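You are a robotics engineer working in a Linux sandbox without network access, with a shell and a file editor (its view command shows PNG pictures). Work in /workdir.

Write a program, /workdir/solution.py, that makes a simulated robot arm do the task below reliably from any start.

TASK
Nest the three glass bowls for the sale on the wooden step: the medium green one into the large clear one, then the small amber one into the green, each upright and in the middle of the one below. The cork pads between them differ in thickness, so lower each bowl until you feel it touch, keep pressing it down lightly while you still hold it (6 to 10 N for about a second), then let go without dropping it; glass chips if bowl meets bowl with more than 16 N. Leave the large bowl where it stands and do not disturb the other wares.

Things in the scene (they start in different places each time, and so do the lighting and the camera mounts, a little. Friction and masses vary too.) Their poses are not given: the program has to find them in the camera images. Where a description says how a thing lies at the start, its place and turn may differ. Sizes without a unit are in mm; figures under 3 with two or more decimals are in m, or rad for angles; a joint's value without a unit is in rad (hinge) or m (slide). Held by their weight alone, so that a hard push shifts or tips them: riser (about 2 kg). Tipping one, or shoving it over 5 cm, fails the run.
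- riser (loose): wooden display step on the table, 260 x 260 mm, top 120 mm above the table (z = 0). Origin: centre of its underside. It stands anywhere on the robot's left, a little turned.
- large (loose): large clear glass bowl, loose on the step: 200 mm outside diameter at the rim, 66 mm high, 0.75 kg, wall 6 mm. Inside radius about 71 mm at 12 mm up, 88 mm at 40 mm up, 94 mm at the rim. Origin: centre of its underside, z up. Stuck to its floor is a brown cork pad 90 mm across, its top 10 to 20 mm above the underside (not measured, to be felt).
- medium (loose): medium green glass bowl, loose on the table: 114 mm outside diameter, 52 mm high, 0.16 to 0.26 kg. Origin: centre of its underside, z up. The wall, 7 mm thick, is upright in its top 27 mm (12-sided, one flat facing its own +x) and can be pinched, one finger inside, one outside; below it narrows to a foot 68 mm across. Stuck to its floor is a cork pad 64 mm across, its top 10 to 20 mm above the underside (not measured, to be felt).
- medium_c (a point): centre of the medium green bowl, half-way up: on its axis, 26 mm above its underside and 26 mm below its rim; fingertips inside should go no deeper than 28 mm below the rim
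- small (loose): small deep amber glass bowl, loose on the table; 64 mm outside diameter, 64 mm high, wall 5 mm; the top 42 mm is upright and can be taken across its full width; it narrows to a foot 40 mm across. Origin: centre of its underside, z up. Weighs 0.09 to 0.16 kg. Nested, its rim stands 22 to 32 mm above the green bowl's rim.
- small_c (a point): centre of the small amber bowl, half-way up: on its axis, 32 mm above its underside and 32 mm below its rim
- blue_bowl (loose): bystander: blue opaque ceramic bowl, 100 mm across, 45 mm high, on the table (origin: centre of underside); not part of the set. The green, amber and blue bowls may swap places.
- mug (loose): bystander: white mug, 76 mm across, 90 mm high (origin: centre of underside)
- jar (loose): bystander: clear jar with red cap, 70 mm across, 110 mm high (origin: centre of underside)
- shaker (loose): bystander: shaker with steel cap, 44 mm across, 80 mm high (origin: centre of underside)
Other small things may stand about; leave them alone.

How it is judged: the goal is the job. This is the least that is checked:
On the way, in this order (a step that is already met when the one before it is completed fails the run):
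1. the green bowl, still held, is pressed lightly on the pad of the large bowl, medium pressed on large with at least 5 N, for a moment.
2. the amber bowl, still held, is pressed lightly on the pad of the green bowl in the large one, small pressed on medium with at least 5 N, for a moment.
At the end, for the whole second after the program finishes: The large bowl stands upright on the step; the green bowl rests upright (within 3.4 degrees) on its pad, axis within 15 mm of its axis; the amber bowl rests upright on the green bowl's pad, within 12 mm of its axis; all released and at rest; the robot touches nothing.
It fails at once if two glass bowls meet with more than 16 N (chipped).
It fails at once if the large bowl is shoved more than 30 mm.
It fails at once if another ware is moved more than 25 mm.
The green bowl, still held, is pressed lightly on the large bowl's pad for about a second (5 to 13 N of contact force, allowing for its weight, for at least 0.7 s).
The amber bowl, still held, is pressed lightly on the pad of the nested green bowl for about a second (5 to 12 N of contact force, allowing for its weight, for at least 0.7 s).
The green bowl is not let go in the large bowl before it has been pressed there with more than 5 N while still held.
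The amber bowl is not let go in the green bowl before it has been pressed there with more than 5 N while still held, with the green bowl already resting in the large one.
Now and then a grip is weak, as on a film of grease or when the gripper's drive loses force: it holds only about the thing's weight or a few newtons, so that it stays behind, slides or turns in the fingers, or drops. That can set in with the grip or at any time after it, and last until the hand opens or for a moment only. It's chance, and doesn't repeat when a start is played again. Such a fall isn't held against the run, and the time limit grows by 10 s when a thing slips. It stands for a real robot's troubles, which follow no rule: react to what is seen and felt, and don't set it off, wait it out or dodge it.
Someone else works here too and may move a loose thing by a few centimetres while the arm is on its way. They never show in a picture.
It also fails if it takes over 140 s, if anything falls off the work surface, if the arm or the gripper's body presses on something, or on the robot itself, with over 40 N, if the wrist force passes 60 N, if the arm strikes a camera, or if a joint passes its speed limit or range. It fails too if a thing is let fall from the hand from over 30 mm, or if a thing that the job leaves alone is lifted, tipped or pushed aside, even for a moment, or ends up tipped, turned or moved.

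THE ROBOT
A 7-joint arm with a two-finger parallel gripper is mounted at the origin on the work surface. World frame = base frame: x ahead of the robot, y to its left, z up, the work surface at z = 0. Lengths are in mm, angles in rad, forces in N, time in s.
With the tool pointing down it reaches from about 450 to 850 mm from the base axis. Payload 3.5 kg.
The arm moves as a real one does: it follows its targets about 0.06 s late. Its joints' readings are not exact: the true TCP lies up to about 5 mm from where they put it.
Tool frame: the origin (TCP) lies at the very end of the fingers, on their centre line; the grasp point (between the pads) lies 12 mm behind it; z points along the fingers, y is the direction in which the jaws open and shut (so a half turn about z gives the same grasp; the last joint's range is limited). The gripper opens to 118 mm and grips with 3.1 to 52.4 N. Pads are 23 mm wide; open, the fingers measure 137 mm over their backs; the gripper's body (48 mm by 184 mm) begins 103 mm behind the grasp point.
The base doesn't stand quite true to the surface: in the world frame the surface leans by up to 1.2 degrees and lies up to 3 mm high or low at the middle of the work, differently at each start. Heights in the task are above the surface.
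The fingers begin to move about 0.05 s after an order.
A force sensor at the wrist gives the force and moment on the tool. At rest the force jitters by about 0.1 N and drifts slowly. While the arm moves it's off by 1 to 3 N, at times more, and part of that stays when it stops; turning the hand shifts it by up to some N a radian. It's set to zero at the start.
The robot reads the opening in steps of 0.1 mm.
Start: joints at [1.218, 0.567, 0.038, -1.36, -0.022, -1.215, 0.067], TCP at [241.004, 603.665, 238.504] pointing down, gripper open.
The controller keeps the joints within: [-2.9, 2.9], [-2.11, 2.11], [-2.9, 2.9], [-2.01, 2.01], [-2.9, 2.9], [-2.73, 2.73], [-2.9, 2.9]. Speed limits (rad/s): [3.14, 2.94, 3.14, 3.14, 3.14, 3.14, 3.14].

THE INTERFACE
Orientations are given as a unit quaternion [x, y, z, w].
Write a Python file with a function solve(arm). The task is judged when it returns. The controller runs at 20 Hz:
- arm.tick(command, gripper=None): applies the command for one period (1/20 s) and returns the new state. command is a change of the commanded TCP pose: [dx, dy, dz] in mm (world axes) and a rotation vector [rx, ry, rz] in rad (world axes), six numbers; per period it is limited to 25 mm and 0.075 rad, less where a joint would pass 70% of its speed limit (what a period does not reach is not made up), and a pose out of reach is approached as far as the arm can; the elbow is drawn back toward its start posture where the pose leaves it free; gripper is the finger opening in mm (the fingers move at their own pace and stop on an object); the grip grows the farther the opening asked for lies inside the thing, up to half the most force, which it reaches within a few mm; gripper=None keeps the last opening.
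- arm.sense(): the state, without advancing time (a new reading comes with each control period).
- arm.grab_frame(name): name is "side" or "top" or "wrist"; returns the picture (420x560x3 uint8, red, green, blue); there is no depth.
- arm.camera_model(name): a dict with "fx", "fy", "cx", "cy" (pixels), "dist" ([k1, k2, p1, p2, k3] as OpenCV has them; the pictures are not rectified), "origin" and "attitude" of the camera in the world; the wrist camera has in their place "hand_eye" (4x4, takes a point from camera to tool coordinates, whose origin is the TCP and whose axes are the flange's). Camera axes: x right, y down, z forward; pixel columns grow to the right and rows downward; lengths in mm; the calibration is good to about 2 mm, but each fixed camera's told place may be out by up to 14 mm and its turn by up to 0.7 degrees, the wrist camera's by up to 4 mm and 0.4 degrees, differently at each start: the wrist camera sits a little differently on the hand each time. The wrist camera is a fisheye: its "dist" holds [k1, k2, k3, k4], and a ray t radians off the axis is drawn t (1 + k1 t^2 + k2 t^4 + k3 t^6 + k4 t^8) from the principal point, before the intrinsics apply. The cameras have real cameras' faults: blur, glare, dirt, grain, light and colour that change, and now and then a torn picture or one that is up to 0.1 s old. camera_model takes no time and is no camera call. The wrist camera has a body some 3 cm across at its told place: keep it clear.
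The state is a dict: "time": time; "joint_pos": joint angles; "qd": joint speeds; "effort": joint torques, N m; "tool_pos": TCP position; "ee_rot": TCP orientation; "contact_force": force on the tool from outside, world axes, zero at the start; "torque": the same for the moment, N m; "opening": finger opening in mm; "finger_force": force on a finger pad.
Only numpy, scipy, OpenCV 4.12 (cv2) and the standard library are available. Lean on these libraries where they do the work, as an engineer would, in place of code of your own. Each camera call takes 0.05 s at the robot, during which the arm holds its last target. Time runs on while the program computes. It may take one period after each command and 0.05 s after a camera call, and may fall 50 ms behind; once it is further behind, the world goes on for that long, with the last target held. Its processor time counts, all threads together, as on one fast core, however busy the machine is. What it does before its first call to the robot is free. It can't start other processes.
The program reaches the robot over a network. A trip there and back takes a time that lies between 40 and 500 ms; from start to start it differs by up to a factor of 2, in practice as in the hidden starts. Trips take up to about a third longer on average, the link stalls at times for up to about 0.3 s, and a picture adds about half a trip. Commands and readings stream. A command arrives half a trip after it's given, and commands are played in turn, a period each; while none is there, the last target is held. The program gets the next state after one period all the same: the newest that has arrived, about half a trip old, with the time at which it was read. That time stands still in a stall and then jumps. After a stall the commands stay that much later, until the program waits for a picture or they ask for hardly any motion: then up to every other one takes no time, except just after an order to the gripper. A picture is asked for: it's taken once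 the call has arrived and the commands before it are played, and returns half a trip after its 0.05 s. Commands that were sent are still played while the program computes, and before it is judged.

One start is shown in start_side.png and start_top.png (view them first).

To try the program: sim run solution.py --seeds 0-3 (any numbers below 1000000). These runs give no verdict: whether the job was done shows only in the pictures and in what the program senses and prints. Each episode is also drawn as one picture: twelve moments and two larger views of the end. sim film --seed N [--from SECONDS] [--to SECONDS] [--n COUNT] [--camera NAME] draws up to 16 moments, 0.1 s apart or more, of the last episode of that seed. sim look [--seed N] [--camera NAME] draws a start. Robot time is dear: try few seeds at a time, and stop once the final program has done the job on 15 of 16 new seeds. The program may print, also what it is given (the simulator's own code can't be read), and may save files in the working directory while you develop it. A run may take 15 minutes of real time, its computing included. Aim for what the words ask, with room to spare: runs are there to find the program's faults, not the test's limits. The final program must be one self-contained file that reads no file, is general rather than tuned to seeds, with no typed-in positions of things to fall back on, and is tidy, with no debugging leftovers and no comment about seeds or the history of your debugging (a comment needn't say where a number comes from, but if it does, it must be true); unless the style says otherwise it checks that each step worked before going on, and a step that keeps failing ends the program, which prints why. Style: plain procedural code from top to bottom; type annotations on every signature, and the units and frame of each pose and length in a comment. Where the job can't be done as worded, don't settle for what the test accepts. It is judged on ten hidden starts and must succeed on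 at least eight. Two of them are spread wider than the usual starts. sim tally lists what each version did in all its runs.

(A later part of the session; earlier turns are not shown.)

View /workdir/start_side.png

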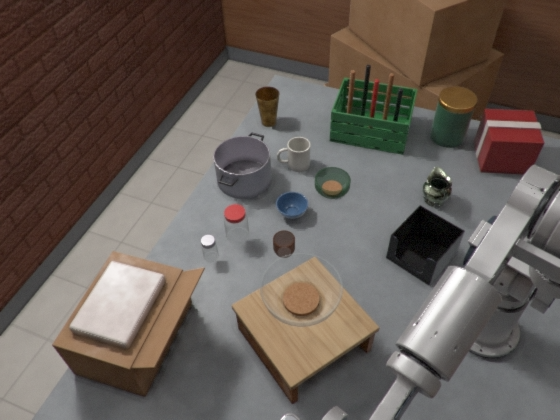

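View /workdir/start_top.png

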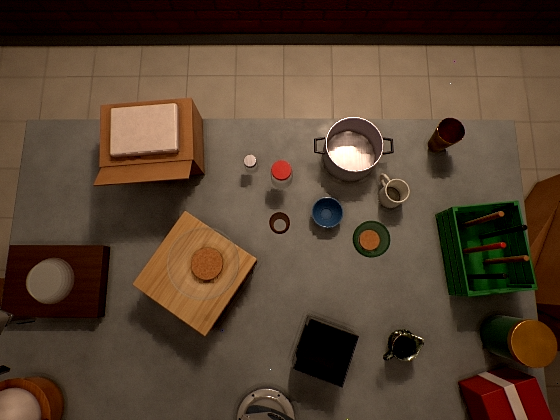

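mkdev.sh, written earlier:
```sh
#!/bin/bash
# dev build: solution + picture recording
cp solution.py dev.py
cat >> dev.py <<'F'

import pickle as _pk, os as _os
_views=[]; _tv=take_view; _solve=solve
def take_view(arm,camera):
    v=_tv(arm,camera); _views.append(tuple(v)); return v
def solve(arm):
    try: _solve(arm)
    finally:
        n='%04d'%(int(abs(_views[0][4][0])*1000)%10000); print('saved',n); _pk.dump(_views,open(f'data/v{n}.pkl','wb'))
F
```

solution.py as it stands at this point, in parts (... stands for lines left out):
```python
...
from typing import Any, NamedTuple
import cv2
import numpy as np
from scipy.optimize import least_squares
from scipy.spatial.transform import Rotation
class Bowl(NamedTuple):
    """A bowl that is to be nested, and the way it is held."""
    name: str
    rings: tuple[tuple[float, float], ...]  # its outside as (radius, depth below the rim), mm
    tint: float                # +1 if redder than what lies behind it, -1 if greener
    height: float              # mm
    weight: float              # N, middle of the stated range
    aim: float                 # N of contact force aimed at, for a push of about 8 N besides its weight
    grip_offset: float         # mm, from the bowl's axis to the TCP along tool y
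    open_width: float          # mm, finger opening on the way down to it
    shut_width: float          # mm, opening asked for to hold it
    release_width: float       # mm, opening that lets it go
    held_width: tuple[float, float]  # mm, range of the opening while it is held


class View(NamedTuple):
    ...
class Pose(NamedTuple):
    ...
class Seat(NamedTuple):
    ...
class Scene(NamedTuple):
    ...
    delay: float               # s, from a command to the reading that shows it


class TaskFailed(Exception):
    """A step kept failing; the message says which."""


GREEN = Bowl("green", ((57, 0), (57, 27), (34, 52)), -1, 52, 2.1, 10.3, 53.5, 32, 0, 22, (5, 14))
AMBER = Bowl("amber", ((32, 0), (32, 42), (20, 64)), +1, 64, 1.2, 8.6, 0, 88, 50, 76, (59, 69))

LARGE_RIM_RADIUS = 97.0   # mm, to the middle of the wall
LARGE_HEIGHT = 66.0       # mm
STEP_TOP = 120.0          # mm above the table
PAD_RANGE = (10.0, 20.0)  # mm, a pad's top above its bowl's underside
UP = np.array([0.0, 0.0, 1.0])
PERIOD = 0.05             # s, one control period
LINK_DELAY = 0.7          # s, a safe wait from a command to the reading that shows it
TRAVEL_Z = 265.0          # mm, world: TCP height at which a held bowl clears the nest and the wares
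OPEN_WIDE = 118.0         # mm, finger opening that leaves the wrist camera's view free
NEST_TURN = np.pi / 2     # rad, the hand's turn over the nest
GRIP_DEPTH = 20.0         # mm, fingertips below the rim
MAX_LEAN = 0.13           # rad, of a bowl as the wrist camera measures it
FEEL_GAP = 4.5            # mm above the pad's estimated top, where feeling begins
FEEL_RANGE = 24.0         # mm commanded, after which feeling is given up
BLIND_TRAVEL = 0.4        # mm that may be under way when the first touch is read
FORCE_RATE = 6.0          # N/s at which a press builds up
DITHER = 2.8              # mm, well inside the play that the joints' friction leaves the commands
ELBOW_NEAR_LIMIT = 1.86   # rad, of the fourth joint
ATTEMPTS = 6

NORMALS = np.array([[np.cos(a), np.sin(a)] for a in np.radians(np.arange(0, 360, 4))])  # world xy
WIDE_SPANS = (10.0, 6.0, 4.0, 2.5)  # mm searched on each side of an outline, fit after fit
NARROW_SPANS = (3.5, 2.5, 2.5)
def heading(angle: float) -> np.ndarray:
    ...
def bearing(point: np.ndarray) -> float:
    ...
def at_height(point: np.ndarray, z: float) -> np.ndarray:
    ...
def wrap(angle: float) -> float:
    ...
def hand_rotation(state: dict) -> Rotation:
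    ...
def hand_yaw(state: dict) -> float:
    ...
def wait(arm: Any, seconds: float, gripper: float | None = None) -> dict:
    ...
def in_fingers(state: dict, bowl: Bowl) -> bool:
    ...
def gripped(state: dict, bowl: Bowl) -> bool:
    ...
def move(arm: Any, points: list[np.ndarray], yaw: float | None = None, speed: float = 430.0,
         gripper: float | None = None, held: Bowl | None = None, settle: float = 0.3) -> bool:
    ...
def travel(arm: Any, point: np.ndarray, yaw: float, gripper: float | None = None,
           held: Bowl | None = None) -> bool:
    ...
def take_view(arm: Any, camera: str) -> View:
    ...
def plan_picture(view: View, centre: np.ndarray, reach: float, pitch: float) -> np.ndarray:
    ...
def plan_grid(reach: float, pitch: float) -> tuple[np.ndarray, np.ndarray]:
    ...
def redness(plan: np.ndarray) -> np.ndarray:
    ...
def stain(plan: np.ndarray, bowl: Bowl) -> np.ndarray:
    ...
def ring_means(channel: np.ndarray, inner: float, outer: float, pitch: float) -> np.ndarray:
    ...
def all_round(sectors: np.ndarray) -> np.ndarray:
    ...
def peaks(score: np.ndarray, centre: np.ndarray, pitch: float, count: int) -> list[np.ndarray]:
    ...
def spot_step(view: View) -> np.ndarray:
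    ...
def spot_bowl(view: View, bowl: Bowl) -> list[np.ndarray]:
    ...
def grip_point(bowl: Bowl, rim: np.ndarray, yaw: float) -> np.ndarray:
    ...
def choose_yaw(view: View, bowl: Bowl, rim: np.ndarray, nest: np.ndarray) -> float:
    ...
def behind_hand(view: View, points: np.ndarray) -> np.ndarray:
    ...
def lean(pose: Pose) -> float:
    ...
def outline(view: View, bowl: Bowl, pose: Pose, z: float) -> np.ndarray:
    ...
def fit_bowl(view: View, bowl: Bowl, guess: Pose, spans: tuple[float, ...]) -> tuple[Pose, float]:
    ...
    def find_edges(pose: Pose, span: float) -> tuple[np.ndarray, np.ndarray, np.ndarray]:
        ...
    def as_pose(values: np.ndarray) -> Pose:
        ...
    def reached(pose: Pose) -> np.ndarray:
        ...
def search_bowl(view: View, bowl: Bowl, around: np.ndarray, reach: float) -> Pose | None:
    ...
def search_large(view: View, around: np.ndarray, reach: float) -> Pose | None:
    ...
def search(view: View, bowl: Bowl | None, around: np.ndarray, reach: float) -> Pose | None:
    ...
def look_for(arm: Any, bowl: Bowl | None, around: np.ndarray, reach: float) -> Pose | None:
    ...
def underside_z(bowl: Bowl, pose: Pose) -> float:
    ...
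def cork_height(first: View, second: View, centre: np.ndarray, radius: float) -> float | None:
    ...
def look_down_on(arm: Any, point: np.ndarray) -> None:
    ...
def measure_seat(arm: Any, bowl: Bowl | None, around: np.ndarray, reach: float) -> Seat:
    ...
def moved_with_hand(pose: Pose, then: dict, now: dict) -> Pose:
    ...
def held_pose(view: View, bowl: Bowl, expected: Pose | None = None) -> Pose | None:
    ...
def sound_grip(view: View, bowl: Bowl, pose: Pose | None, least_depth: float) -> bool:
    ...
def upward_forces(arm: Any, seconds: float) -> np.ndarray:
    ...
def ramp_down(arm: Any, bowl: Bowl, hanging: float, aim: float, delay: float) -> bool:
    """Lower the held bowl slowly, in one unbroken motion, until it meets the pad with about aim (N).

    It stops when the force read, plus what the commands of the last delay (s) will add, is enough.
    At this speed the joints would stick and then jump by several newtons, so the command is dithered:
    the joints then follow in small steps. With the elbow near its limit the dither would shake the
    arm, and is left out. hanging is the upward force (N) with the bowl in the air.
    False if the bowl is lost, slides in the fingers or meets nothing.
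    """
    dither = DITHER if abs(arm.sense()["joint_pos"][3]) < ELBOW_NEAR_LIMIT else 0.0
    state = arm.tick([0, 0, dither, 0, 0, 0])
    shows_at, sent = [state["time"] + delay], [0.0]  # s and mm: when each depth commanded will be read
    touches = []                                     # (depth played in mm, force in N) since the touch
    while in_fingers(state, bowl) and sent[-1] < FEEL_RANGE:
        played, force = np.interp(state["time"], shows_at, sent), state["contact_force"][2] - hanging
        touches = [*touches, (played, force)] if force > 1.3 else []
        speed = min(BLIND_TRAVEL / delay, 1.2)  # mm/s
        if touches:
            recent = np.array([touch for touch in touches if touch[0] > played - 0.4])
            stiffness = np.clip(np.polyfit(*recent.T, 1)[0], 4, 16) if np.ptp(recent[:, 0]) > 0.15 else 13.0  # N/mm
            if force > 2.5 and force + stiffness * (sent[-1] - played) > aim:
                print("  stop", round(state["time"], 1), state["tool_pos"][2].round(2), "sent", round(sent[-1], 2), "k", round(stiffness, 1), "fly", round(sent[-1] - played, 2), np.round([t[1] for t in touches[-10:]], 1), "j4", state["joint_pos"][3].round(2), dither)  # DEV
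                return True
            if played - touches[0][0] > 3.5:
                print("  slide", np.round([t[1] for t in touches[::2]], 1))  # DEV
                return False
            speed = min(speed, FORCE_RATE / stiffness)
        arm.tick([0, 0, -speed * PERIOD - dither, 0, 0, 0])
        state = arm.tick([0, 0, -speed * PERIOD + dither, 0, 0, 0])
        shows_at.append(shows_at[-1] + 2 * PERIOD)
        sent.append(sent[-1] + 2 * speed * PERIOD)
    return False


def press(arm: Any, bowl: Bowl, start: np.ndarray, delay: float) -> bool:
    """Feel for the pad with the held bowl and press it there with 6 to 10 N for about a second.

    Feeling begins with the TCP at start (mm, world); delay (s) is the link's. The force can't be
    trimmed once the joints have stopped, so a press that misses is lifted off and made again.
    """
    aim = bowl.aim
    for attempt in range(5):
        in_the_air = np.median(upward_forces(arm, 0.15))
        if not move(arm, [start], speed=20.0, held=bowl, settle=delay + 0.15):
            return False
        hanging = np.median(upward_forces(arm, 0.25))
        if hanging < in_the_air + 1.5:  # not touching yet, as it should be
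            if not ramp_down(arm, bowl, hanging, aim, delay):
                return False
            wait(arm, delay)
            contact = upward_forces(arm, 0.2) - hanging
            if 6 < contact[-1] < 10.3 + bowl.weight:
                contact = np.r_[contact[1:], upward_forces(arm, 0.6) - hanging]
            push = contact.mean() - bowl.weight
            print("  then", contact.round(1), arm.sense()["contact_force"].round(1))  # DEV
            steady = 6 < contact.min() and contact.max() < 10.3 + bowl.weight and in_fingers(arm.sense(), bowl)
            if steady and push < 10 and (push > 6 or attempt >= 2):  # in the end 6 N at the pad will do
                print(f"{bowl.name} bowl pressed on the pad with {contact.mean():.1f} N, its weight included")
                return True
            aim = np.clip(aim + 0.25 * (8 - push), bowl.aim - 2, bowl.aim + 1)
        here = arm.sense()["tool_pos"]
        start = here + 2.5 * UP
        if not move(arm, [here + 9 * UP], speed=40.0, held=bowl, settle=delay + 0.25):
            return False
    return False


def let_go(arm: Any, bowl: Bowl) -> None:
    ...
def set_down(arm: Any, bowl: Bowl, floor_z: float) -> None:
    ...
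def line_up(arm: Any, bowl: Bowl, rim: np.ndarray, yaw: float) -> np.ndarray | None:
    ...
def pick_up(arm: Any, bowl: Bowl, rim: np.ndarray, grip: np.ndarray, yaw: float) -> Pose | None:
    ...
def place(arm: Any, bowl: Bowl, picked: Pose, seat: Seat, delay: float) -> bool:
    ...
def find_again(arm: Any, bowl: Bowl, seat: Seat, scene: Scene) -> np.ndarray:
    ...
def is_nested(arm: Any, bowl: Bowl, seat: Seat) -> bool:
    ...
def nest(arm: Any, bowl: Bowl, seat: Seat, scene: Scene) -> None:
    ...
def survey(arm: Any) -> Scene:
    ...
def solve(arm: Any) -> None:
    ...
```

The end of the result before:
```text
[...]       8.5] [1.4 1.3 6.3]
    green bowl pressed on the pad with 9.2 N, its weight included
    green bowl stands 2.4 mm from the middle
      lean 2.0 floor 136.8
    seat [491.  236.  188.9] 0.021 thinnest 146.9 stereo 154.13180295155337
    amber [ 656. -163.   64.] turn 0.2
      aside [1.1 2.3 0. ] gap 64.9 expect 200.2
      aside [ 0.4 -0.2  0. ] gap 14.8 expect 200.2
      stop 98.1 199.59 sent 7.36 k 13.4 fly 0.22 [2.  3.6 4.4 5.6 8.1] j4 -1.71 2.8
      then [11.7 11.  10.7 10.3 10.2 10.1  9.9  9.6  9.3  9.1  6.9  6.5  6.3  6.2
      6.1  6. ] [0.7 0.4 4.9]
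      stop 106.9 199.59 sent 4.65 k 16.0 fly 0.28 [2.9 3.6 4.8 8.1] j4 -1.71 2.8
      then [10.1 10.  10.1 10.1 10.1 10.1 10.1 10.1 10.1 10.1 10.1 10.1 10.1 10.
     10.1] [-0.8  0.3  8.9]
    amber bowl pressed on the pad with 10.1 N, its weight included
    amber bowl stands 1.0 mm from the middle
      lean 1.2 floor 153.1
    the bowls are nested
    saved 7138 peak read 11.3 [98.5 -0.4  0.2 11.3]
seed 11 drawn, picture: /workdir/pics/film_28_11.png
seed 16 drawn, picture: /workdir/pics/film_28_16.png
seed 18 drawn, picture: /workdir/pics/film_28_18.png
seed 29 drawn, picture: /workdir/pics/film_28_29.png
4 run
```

```bash
cd /workdir; python3 - <<'E'
s=open('solution.py').read()
def R(a,b):
    global s
    assert a in s,a; s=s.replace(a,b)
R('''    grip_offset: float ''','''    blind_travel: float        # mm that may be under way when its first touch is read; a pinch yields more
    grip_offset: float ''')
R("10.3, 53.5","10.3, 0.42, 53.5"); R("8.6, 0,","8.6, 0.3, 0,")
R("BLIND_TRAVEL = 0.4        # mm that may be under way when the first touch is read\n","")
R("BLIND_TRAVEL / delay","bowl.blind_travel / delay")
R("FEEL_GAP = 4.5","FEEL_GAP = 4.0")
R("state = arm.tick([0, 0, dither, 0, 0, 0])","state = arm.tick([0, 0, 0.6 * dither, 0, 0, 0])")
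R("touches[0][0] > 3.5:","touches[0][0] > MAX_YIELD:")
R("FORCE_RATE / stiffness)","FORCE_RATE / max(stiffness, 8))")
R("FORCE_RATE = ","MAX_YIELD = 5.0           # mm a bowl may give way in the fingers while it settles flat on the pad\nFORCE_RATE = ")
R('''            if not ramp_down(arm, bowl, hanging, aim, delay):
                return False
''','''            reached = ramp_down(arm, bowl, hanging, aim, delay)
''')
R('''(push > 6 or attempt >= 2):  # in the end 6 N at the pad will do
''','''(push > 6 or attempt >= 2 or not reached):  # at a pinch, 6 N at the pad will do
''')
R('''            aim = np.clip(''','''            if not reached:
                return False
            aim = np.clip(''')
open('solution.py','w').write(s)
E
./mkdev.sh; sim run dev.py --seeds 30-37 > out.txt; grep -v -e track -e cork -e '  see' -e 'held.*2[2-7]\.. \[' -e '^    delay' -e 'gap [5-9].\.' -e 'gap 1..\.' -e printed -e drawn out.txt | sed 's/array//'
```

```text
seed 30: ran (136.66 s, 1.54 s of it while the program computed)
  peaks (forces smoothed over 0.04 s; joint_speed as a share of its limit): {'wrist_N': 9.38, 'joint_speed': 0.27}
    seat [478.1 175.5 172.6] 0.0 thinnest 116.6 stereo 125.45838156268502
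    green [ 557. -124.   52.] turn 0.8
      held 17.6 (([ -6. , -53.4, -20.4]), 0.9) 8.0 28.0 [ 0.3  0.3 -2. ]
      held 21.6 (([ -6. , -53.4, -20.4]), 0.9) 8.0 28.0 [-0.3 -0.3 -2.3]
      held 23.7 (([ -6. , -53.4, -20.4]), 0.8) 8.0 28.0 [-0.2 -0.2 -2.2]
      aside [ 0.7 -0.2  0. ] gap 15.1 expect 157.4
      stop 32.7 157.77 sent 5.12 k 9.9 fly 0.42 [2.7 2.6 2.6 3.  3.4 3.9 4.5 5.8 6.2 7.2] j4 -1.71 2.8
      then [7.  7.3 7.1 7.3 7.2 7.3 7.3 7.2 7.1 7.1 7.1 7.1 7.  7.  7.  6.8] [-1.   0.5  4.9]
      stop 42.5 157.59 sent 3.86 k 11.0 fly 0.3 [1.6 1.8 2.8 3.8 4.5 5.5 6.  6.8 7.  7.9] j4 -1.71 2.8
      then [10.  10.1 10.2 10.1 10.1 10.1 10.1 10.2 10.2 10.1 10.2 10.1 10.2 10.2
     10.2 10.1 10.1] [-1.2 -0.5  8.1]
    green bowl pressed on the pad with 10.1 N, its weight included
    green bowl stands 0.8 mm from the middle
      lean 1.1 floor 125.5
    seat [478.  176.7 176.5] 0.017 thinnest 134.5 stereo 139.92222839185575
    amber [ 479. -289.   64.] turn 1.6
      aside [ 0.5 -0.6  0. ] gap 15.3 expect 184.5
      slide [1.8 3.8 3.3 3.9 2.5 4.1 3.5 3.5 3.2 3.1 4.4 3.6 3.9 3.  3.7 3.  3.6 3.9
     3.3 3.2 3.3 4.6 3.7 3.7 3.8 3.4 3.9 3.8 3.6 4.5 3.8 3.9 3.9 3.  2.9 3.7
     3.3 3.2 3.3 3.9 3.1 3.9 4.  3.3 4.2 3.6]
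      then [3.4 3.6 3.8 3.7 3.7] [0.1 0.1 2.4]
    amber bowl slipped or could not be seated
    amber [ 486. -283.   58.] turn 1.58
      aside [-0.1 -2.   0. ] gap 15.5 expect 181.4
      stop 130.7 178.66 sent 8.08 k 6.9 fly 0.27 [5.  4.6 3.8 5.  4.8 5.1 3.8 4.  4.3 8. ] j4 -1.82 2.8
      then [10.1 10.1 10.2 10.1 10.2 10.1 10.1 10.1 10.1 10.1 10.1 10.  10.1 10.1] [-1.4 -0.1  8.9]
    amber bowl pressed on the pad with 10.1 N, its weight included
    amber bowl stands 0.3 mm from the middle
      lean 1.3 floor 138.6
    the bowls are nested
    saved 3123 peak read 9.2 [131.2  -1.4  -0.    9.1]
seed 31: ran (85.06 s, 1.1 s of it while the program computed)
  peaks (forces smoothed over 0.04 s; joint_speed as a share of its limit): {'wrist_N': 8.27, 'joint_speed': 0.29}; upsets: ['medium was moved 18 mm at 11.3 s']
    seat [494.2 364.5 182.3] 0.0 thinnest 126.3 stereo 133.01690945562922
    green [ 434. -163.   52.] turn 1.8
      aside [0.9 1.1 0. ] gap 15.1 expect 163.9
      stop 31.8 165.16 sent 4.81 k 10.1 fly 0.35 [2.1 2.7 3.9 4.5 5.1 5.8 6.6 7.5] j4 -1.42 2.8
      then [ 9.5  9.5  9.5  9.4  9.5  9.5  9.5  9.4  9.9 10.   9.9  9.8  9.8  9.8
      9.8] [-1.8  1.6  7.8]
    green bowl pressed on the pad with 9.7 N, its weight included
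    green bowl stands 0.6 mm from the middle
      lean 1.1 floor 132.7
    seat [493.5 363.6 183.9] 0.019 thinnest 141.9 stereo 143.9722798339654
    amber [ 617. -262.   64.] turn -0.1
      aside [1.  1.3 0. ] gap 15.3 expect 187.7
      stop 69.0 187.45 sent 5.55 k 12.3 fly 0.3 [1.6 2.2 3.  3.8 4.6 4.6 5.6] j4 -1.54 2.8
      then [8.7 8.7 8.7 6.7 6.5 6.6 6.6 6.6 6.7 6.6 6.6 6.6 6.6 6.6 6.6 6.7 6.7 6.7] [-3.3 -0.8  5.7]
      stop 79.1 187.36 sent 3.32 k 16.0 fly 0.28 [1.6 2.7 2.7 3.5 4.1 8.9] j4 -1.54 2.8
      then [8.9 8.8 8.8 8.8 8.8 8.8 8.8 8.8 8.8 8.8 8.7 8.7 8.8 8.8 8.8 8.7] [-2.6  0.4  7.4]
    amber bowl pressed on the pad with 8.8 N, its weight included
    amber bowl stands 2.1 mm from the middle
      lean 1.6 floor 142.3
    the bowls are nested
    saved 2104 peak read 8.6 [32.3 -2.   2.2  8. ]
seed 32: ran (77.71 s, 1.27 s of it while the program computed)
  peaks (forces smoothed over 0.04 s; joint_speed as a share of its limit): {'wrist_N': 12.86, 'joint_speed': 0.32}
    seat [484.4 216.7 183.8] 0.0 thinnest 127.8 stereo 137.22871531795067
    green [560. -55.  52.] turn -0.7
      aside [2.9 1.3 0. ] gap 15.4 expect 170.3
      stop 32.9 168.81 sent 6.76 k 13.8 fly 0.23 [2.  2.5 3.6 4.3 4.3 6.6 6.4 7.5 9.1] j4 -1.64 2.8
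      then [10.7 10.5  7.7  8.   8.1  8.2  8.1  8.2  8.2  8.1  8.1  8.2  8.2  8.2
      8.2  8.1  8.1] [0.5 0.2 5.6]
    green bowl pressed on the pad with 8.4 N, its weight included
    green bowl stands 1.0 mm from the middle
      lean 0.4 floor 135.7
    seat [486.3 217.1 187.4] 0.014 thinnest 145.4 stereo 147.26251650536136
    amber [ 362. -220.   64.] turn 1.6
      aside [1.7 2.2 0. ] gap 13.8 expect 190.8
      stop 64.4 189.63 sent 6.38 k 16.0 fly 0.23 [2.  2.7 3.8 7.7] j4 -1.75 2.8
      then [11.3 11.5 11.6 11.9] [-2.7 -0.1 10.9]
      stop 72.1 189.65 sent 3.45 k 16.0 fly 0.19 [1.5 3.6 3.9 4.7 7.1] j4 -1.75 2.8
      then [9.3 9.4 9.3 9.4 9.5 9.3 9.3 9.4 9.3 9.3 9.3 9.4 9.4 9.4 9.3 9.3 9.4] [-1.   0.4  8. ]
    amber bowl pressed on the pad with 9.4 N, its weight included
    amber bowl stands 1.0 mm from the middle
      lean 1.1 floor 144.8
    the bowls are nested
    saved 4484 peak read 13.1 [65.4 -2.9  0.1 12.7]
seed 33: ran (69.33 s, 1.18 s of it while the program computed)
  peaks (forces smoothed over 0.04 s; joint_speed as a share of its limit): {'wrist_N': 8.0, 'joint_speed': 0.28}; upsets: ['medium was moved 18 mm at 9.9 s']
    seat [390.4 204.2 181.8] 0.0 thinnest 125.8 stereo 137.13385309323752
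    green [503. -64.  52.] turn 1.9
      aside [ 0.2 -0.6  0. ] gap 16.0 expect 169.6
      stop 29.1 168.7 sent 5.65 k 11.1 fly 0.31 [2.5 2.5 2.7 2.5 3.5 4.  4.3 5.3 5.9 7.3] j4 -1.87 0.0
      then [9.3 9.3 9.1 9.2 9.1 9.2 9.2 9.1 9.1 9.1 9.2 9.1 9.1 9.2 9.1] [2.1 1.7 7. ]
    green bowl pressed on the pad with 9.2 N, its weight included
    green bowl stands 1.1 mm from the middle
      lean 1.7 floor 136.8
    seat [391.7 205.4 187.7] 0.027 thinnest 145.7 stereo 148.53673937749318
    amber [ 575. -343.   64.] turn 2.3
      aside [-0.1 -1.3  0. ] gap 12.5 expect 200.9
      stop 63.6 198.56 sent 7.1 k 13.0 fly 0.23 [1.5 2.3 2.9 3.4 4.2 6.2] j4 -1.95 0.0
      then [8.5 8.6 8.5 8.5 8.4 8.4 8.5 8.4 8.4 8.4 8.4 8.5 8.4 8.4 8.3] [-1.7 -0.6  6.9]
    amber bowl pressed on the pad with 8.5 N, its weight included
    amber bowl stands 1.7 mm from the middle
      lean 1.3 floor 147.8
    the bowls are nested
    saved 7598 peak read 7.7 [30.5  2.1  1.8  7.1]
seed 34: ran (77.64 s, 1.24 s of it while the program computed)
  peaks (forces smoothed over 0.04 s; joint_speed as a share of its limit): {'wrist_N': 8.11, 'joint_speed': 0.27}
    seat [483.2 209.1 180.8] 0.0 thinnest 124.8 stereo 132.05130970216277
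    green [ 443. -166.   52.] turn 0.1
      aside [1.4 0.8 0. ] gap 15.7 expect 164.4
      stop 35.9 162.84 sent 7.32 k 6.1 fly 0.38 [4.  4.5 4.8 4.8 5.1 5.7 6.1 6.4 7.1 8.1] j4 -1.65 2.8
      then [9.8 9.8 9.7 9.7 9.8 9.7 9.7 9.2 9.2 9.2 8.8 8.7 8.7 8.6 8.7 8.6 8.6 8.5] [ 0.6 -1.6  6.3]
    green bowl pressed on the pad with 9.2 N, its weight included
    green bowl stands 1.3 mm from the middle
      lean 0.6 floor 131.5
    seat [485.  210.6 182.5] 0.014 thinnest 140.5 stereo 146.3423333414786
    amber [ 383. -469.   64.] turn 2.3
      aside [-0.4 -0.4  0. ] gap 14.9 expect 190.9
      stop 71.7 190.43 sent 5.32 k 16.0 fly 0.26 [2.  3.4 4.7 5.8] j4 -1.75 2.8
      then [8.2 8.2 8.1 8.1 8.  8.  7.7 7.8 7.6 7.8 7.5 7.4 7.2 7.1 7.  7. ] [-0.8 -0.   5.8]
    amber bowl pressed on the pad with 7.7 N, its weight included
    amber bowl stands 0.9 mm from the middle
      lean 0.7 floor 146.3
    the bowls are nested
    saved 4765 peak read 8.0 [72.2 -1.5 -0.4  7.9]
seed 35: ran (111.82 s, 1.26 s of it while the program computed)
  peaks (forces smoothed over 0.04 s; joint_speed as a share of its limit): {'wrist_N': 16.18, 'joint_speed': 0.31}; upsets: ['medium was moved 22 mm at 11.0 s']
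    seat [403.  297.1 182.9] 0.0 thinnest 126.9 stereo 129.94283486712436
    green [ 335. -391.   52.] turn 1.6
      aside [1.5 1.3 0. ] gap 15.3 expect 163.0
      stop 32.8 164.85 sent 3.12 k 12.1 fly 0.28 [2.2 2.8 2.8 3.6 4.5 6.2 6.9] j4 -1.72 2.8
      then [6.9 6.8 6.8 6.7 6.7 4.8 4.2 3.7 3.1 2.4 2.1 1.7 1.4 1.3 1.1 1.2] [ 0.7  0.4 -0.9]
      stop 42.3 164.79 sent 3.93 k 12.5 fly 0.31 [1.3 2.  3.3 4.5 4.5 5.  4.9 6.8 7.6 8.3] j4 -1.72 2.8
      then [9.7 9.6 9.6 9.7 9.7 9.8 9.7 9.6 9.7 9.6 9.7 9.6 9.8 9.6 9.7 9.8 9.3] [0.7 0.8 7.2]
    green bowl pressed on the pad with 9.7 N, its weight included
    green bowl stands 2.2 mm from the middle
      lean 1.3 floor 131.2
    seat [406.2 297.4 182.1] 0.016 thinnest 140.1 stereo 147.9968350253485
    amber [410. -91.  64.] turn 0.9
      aside [2.8 2.7 0. ] gap 14.5 expect 191.9
      stop 78.9 190.61 sent 6.32 k 12.0 fly 0.26 [1.7 1.5 2.8 2.8 3.  4.2 5.8] j4 -1.81 2.8
      then [8.5 3.2 4.2 3.9] [-0.6 -0.5  2.8]
      stop 88.2 190.6 sent 3.23 k 16.0 fly 0.3 [1.7 2.7 4.7 6.5] j4 -1.81 2.8
      then [13.5 14.4 14.5 14.5] [-1.3 -0.8 13.5]
      stop 96.8 190.65 sent 2.92 k 13.0 fly 0.3 [4.5] j4 -1.82 2.8
      then [4.5 4.5 4.4 4.5] [-0.5  0.1  3.4]
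      stop 105.7 190.6 sent 2.84 k 16.0 fly 0.22 [1.5 2.4 3.2 4.4 4.6 7.5] j4 -1.82 2.8
      then [9.  9.1 9.1 9.1 9.1 9.  9.1 9.1 9.1 9.  9.1 9.  9.1 9.1 9.1] [-0.5 -1.2  8. ]
    amber bowl pressed on the pad with 9.1 N, its weight included
    amber bowl stands 2.8 mm from the middle
      lean 0.3 floor 147.7
    the bowls are nested
    saved 8980 peak read 15.5 [89.6 -1.8 -0.6 15.4]
seed 36: ran (75.82 s, 1.34 s of it while the program computed)
  peaks (forces smoothed over 0.04 s; joint_speed as a share of its limit): {'wrist_N': 8.81, 'joint_speed': 0.26}
    seat [505.  198.8 182.2] 0.0 thinnest 126.2 stereo None
    green [ 422. -418.   52.] turn 1.9
      aside [-0.  -0.6  0. ] gap 14.6 expect 172.5
      stop 33.8 168.62 sent 9.57 k 9.0 fly 0.28 [3.6 3.8 4.2 4.8 5.2 5.3 6.3 7.  7.4 8.6] j4 -1.61 2.8
      then [10.6 10.7 10.8 10.8 10.8 10.8 10.8 10.8 10.8 10.8 10.9 10.9 10.8 11.
     10.9 10.9 10.9] [2.6 1.  8.4]
    green bowl pressed on the pad with 10.8 N, its weight included
    green bowl stands 1.9 mm from the middle
      lean 1.8 floor 135.1
    seat [506.9 200.3 185.8] 0.034 thinnest 143.8 stereo 147.19885860043354
    amber [ 572. -163.   64.] turn 0.6
      aside [1.3 0.  0. ] gap 15.3 expect 191.7
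      stop 62.2 193.23 sent 3.31 k 13.4 fly 0.23 [1.5 1.9 2.8 3.9 5.7 5.9] j4 -1.72 2.8
      then [3.7 3.3 3.  2.7 1.5] [0.4 0.  0.7]
      stop 70.3 193.15 sent 3.62 k 16.0 fly 0.17 [1.6 3.  3.3 5.  6.6 6.3 8.4] j4 -1.71 2.8
      then [9.4 9.4 9.5 9.4 9.4 9.4 9.5 9.5 9.4 9.4 9.4 9.4 9.4 9.4 9.4 9.4 9.4] [-0.9 -0.6  8.5]
    amber bowl pressed on the pad with 9.4 N, its weight included
    amber bowl stands 2.6 mm from the middle
      lean 1.7 floor 147.3
    the bowls are nested
    saved 3365 peak read 9.0 [35.   2.5  1.   8.6]
seed 37: ran (9.05 s, 0.29 s of it while the program computed)
  peaks (forces smoothed over 0.04 s; joint_speed as a share of its limit): {'wrist_N': 3.27, 'joint_speed': 0.76}
    stopped: the large bowl is not seen on the step
    saved 8920 peak read 4.6 [ 4.9  3.6 -0.7  2.7]
8 run
```

```bash
cd /workdir; grep -B1 'stereo None' out.txt; python3 - <<'E'
import numpy as np,pickle,cv2
from solution import *
np.set_printoptions(linewidth=250,suppress=True)
for f,a,b in (('8980',87.8,89.8),('4484',64.0,65.6)):
    L=np.load(f'data/l{f}.npy'); L=L[(L[:,0]>a)&(L[:,0]<b)]; print('--')
    for r in L: print(r[[0,1,2,5]].round(2),((r[10:]-L[0,10:])*1e3).round(2))
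V=[View(*v) for v in pickle.load(open('data/v8920.pkl','rb'))]; print(spot_step(V[0]),V[-1].state['tool_pos'])
W=[View(*v) for v in pickle.load(open('data/v3365.pkl','rb'))]
cv2.imwrite('data/m.png',np.vstack([np.hstack([V[0].image,V[-1].image]),np.hstack([W[4].image,W[5].image])])[...,::-1])
E
```

View /workdir/data/m.png

```text
    delay 0.37553333333333333 [0.4834 0.4333 0.4083]
    seat [505.  198.8 182.2] 0.0 thinnest 126.2 stereo None
--
[ 87.82  -2.83 190.73   0.92] [0. 0. 0. 0. 0. 0. 0.]
[ 87.86   2.77 190.73   0.62] [ 0.   -0.    0.01 -0.    0.01 -0.    0.  ]
[ 87.91  -2.82 190.67   2.7 ] [-0.    0.14 -0.    0.04 -0.01  0.01  0.  ]
[ 87.96   2.78 190.69   1.66] [ 0.01  0.12  0.01  0.01 -0.63  0.   -0.  ]
[ 88.    -2.82 190.64   3.65] [ 0.01  0.25  0.01  0.02 -0.65  0.15 -0.  ]
[ 88.05   2.78 190.64   3.66] [ 0.01  0.25  0.01  0.03 -0.65  0.14 -0.  ]
[ 88.1   -2.82 190.6    5.58] [ 0.01  0.35  0.    0.06 -0.65  0.15  0.  ]
[ 88.15   2.78 190.6    5.49] [ 0.02  0.34  0.    0.05 -0.66  0.15  0.  ]
[ 88.24   0.   190.58   6.76] [ 0.02  0.39 -0.    0.08 -0.66  0.15 -0.  ]
[ 88.29   0.   190.57   7.61] [ 0.02  0.42 -0.01  0.08 -0.66  0.14 -0.  ]
[ 88.35   0.   190.57   7.78] [ 0.02  0.43 -0.01  0.09 -0.67  0.15  0.22]
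[ 88.4    0.   190.56   7.95] [ 0.01  0.43 -0.02  0.07 -0.67  0.26  0.32]
[ 88.45   0.   190.56   7.93] [ 0.01  0.43 -0.02  0.07 -0.66  0.26  0.32]
[ 88.51   0.   190.55   9.32] [ 0.01  0.47 -0.02  0.09 -0.67  0.26  0.33]
[ 88.56   0.   190.55   8.88] [ 0.01  0.47 -0.02  0.08 -0.67  0.25  0.33]
[ 88.61   0.   190.54   9.87] [ 0.01  0.46  0.28  0.09 -0.71  0.23  0.32]
[ 88.64   0.   190.54  10.38] [ 0.    0.46  0.56  0.08 -1.25  0.21  0.33]
[ 88.68   0.   190.54  10.18] [ 0.    0.46  0.74  0.07 -1.57  0.19  0.33]
[ 88.72   0.   190.51  12.6 ] [-0.26  0.44  0.86 -0.03 -1.57  0.24  0.34]
[ 88.78   0.   190.51  12.41] [-0.47  0.43  0.91 -0.03 -1.55  0.24  0.48]
[ 88.87   0.   190.5   13.29] [-0.69  0.42  1.13 -0.03 -1.55  0.22  0.78]
[ 88.92   0.   190.5   13.43] [-0.76  0.43  1.2  -0.03 -1.56  0.21  0.81]
[ 88.96   0.   190.5   13.47] [-0.81  0.42  1.23 -0.03 -1.55  0.21  0.83]
[ 89.01   0.5  190.5   13.58] [-0.85  0.42  1.28 -0.03 -1.56  0.21  0.85]
[ 89.06   1.29 190.49  13.86] [-0.9   0.42  1.33 -0.03 -1.55  0.2   0.88]
[ 89.11   1.76 190.49  14.03] [-0.95  0.42  1.37 -0.03 -1.56  0.2   0.9 ]
[ 89.15   1.92 190.49  14.03] [-0.96  0.42  1.39 -0.03 -1.55  0.2   0.9 ]
[ 89.2    1.76 190.49  14.18] [-0.97  0.41  1.4  -0.03 -1.55  0.2   0.91]
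[ 89.25   1.29 190.49  14.26] [-1.01  0.41  1.43 -0.03 -1.55  0.2   0.93]
[ 89.31   0.5  190.49  14.45] [-1.06  0.41  1.49 -0.02 -1.56  0.19  0.96]
[ 89.36   0.   190.49  14.6 ] [-1.13  0.41  1.57 -0.02 -1.56  0.18  1.  ]
[ 89.41   0.   190.48  14.9 ] [-1.21  0.4   1.66 -0.03 -1.56  0.18  1.04]
[ 89.43   0.   190.48  15.07] [-1.25  0.41  1.69 -0.02 -1.56  0.17  1.05]
[ 89.48   0.   190.48  15.14] [-1.27  0.4   1.72 -0.02 -1.57  0.17  1.06]
[ 89.52   0.   190.48  15.28] [-1.41  0.4   1.79 -0.03 -1.56  0.16  1.06]
[ 89.58   0.   190.47  15.39] [-1.77  0.4   2.01 -0.   -1.54  0.04  1.06]
[ 89.59   0.   190.48  14.78] [-1.84  0.4   2.08  0.04 -1.55 -0.2   1.07]
[ 89.62   0.   190.54   9.7 ] [-1.91  0.25  2.24  0.02 -1.54 -0.52  1.08]
[ 89.68   0.   190.85  -1.26] [-1.93 -0.53  2.57 -0.18 -1.5  -3.01  1.06]
[ 89.72   0.   191.56  -1.52] [-1.93 -1.9   2.8  -0.09 -1.49 -9.83  1.1 ]
--
[ 64.03   2.76 189.88  -0.69] [0. 0. 0. 0. 0. 0. 0.]
[ 64.08  -2.84 189.86  -0.01] [-0.06 -0.01  0.08 -0.07  0.    0.18 -0.  ]
[ 64.12   2.76 189.8    0.93] [-0.11 -0.02  0.19 -0.26  0.01  0.53  0.45]
[ 64.18  -2.82 189.78   1.45] [-0.17  0.01  0.32 -0.25  0.01  0.53  0.47]
[ 64.24   2.78 189.75   1.6 ] [-0.23  0.03  0.43 -0.25  0.01  0.53  0.47]
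[ 64.29  -2.82 189.72   2.98] [-0.3   0.11  0.51 -0.24  0.01  0.76  0.48]
[ 64.33   2.78 189.72   2.72] [-0.36  0.09  0.58 -0.24  0.01  0.74  0.48]
[ 64.37  -2.83 189.71   2.86] [-0.39  0.09  0.65 -0.25  0.01  0.74  0.48]
[ 64.42   2.77 189.63   6.67] [-0.42  0.15  0.73 -0.38  0.01  1.    0.48]
[ 64.47   0.   189.62   6.99] [-0.46  0.16  0.82 -0.38  0.    1.    0.47]
[ 64.52   0.   189.61   8.24] [-0.5   0.2   0.88 -0.36 -0.    0.99  0.47]
[ 64.58   0.   189.6    8.77] [-0.56  0.21  0.95 -0.35  0.    0.98  0.48]
[ 64.62   0.   189.6    9.06] [-0.62  0.2   1.02 -0.35 -0.01  0.98  0.47]
[ 64.63   0.   189.6    9.07] [-0.63  0.21  1.04 -0.35 -0.    0.98  0.48]
[ 64.68   0.   189.59   9.24] [-0.69  0.2   1.1  -0.35 -0.    0.97  0.47]
[ 64.73   0.   189.59   9.55] [-0.74  0.2   1.18 -0.35 -0.01  0.96  0.47]
[ 64.82   0.   189.59  10.  ] [-0.86  0.19  1.3  -0.35 -0.01  0.96  0.71]
[ 64.88   0.   189.58  10.22] [-0.95  0.19  1.42 -0.35 -0.01  0.95  0.98]
[ 64.92   0.   189.58  10.46] [-1.04  0.2   1.6  -0.36 -0.49  0.92  1.08]
[ 64.97   0.   189.58  10.57] [-1.08  0.19  1.77 -0.36 -0.66  0.9   1.15]
[ 65.03   0.   189.58  10.86] [-1.12  0.19  1.86 -0.36 -0.66  0.9   1.18]
[ 65.08   0.5  189.58  11.01] [-1.18  0.18  1.92 -0.36 -0.66  0.89  1.22]
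[ 65.12   1.29 189.58  11.16] [-1.21  0.19  1.96 -0.36 -0.66  0.89  1.25]
[ 65.15   1.76 189.58  11.19] [-1.23  0.18  1.99 -0.36 -0.66  0.89  1.26]
[ 65.2    1.92 189.57  11.46] [-1.28  0.18  2.03 -0.36 -0.66  0.88  1.28]
[ 65.28   1.76 189.57  11.63] [-1.35  0.18  2.12 -0.36 -0.66  0.88  1.33]
[ 65.32   1.29 189.57  11.82] [-1.4   0.18  2.18 -0.35 -0.67  0.88  1.36]
[ 65.39   0.5  189.56  12.24] [-1.56  0.17  2.32 -0.35 -0.66  0.86  1.37]
[ 65.42   0.   189.56  12.72] [-1.76  0.17  2.49 -0.34 -0.67  0.8   1.38]
[ 65.47   0.   189.57  11.57] [-1.96  0.17  2.67 -0.27 -0.69  0.34  1.38]
[ 65.52   0.   189.66   6.65] [-2.08  0.05  2.9  -0.28 -1.54 -0.41  1.37]
[ 65.53   0.   189.69   4.91] [-2.1  -0.04  2.94 -0.33 -1.64 -0.77  1.38]
[ 65.57   0.   189.98  -1.66] [-2.23 -0.68  3.09 -0.47 -1.83 -5.05  1.84]
[406. 798. 120.] [389.6292715  769.67029729 251.17342478]
```

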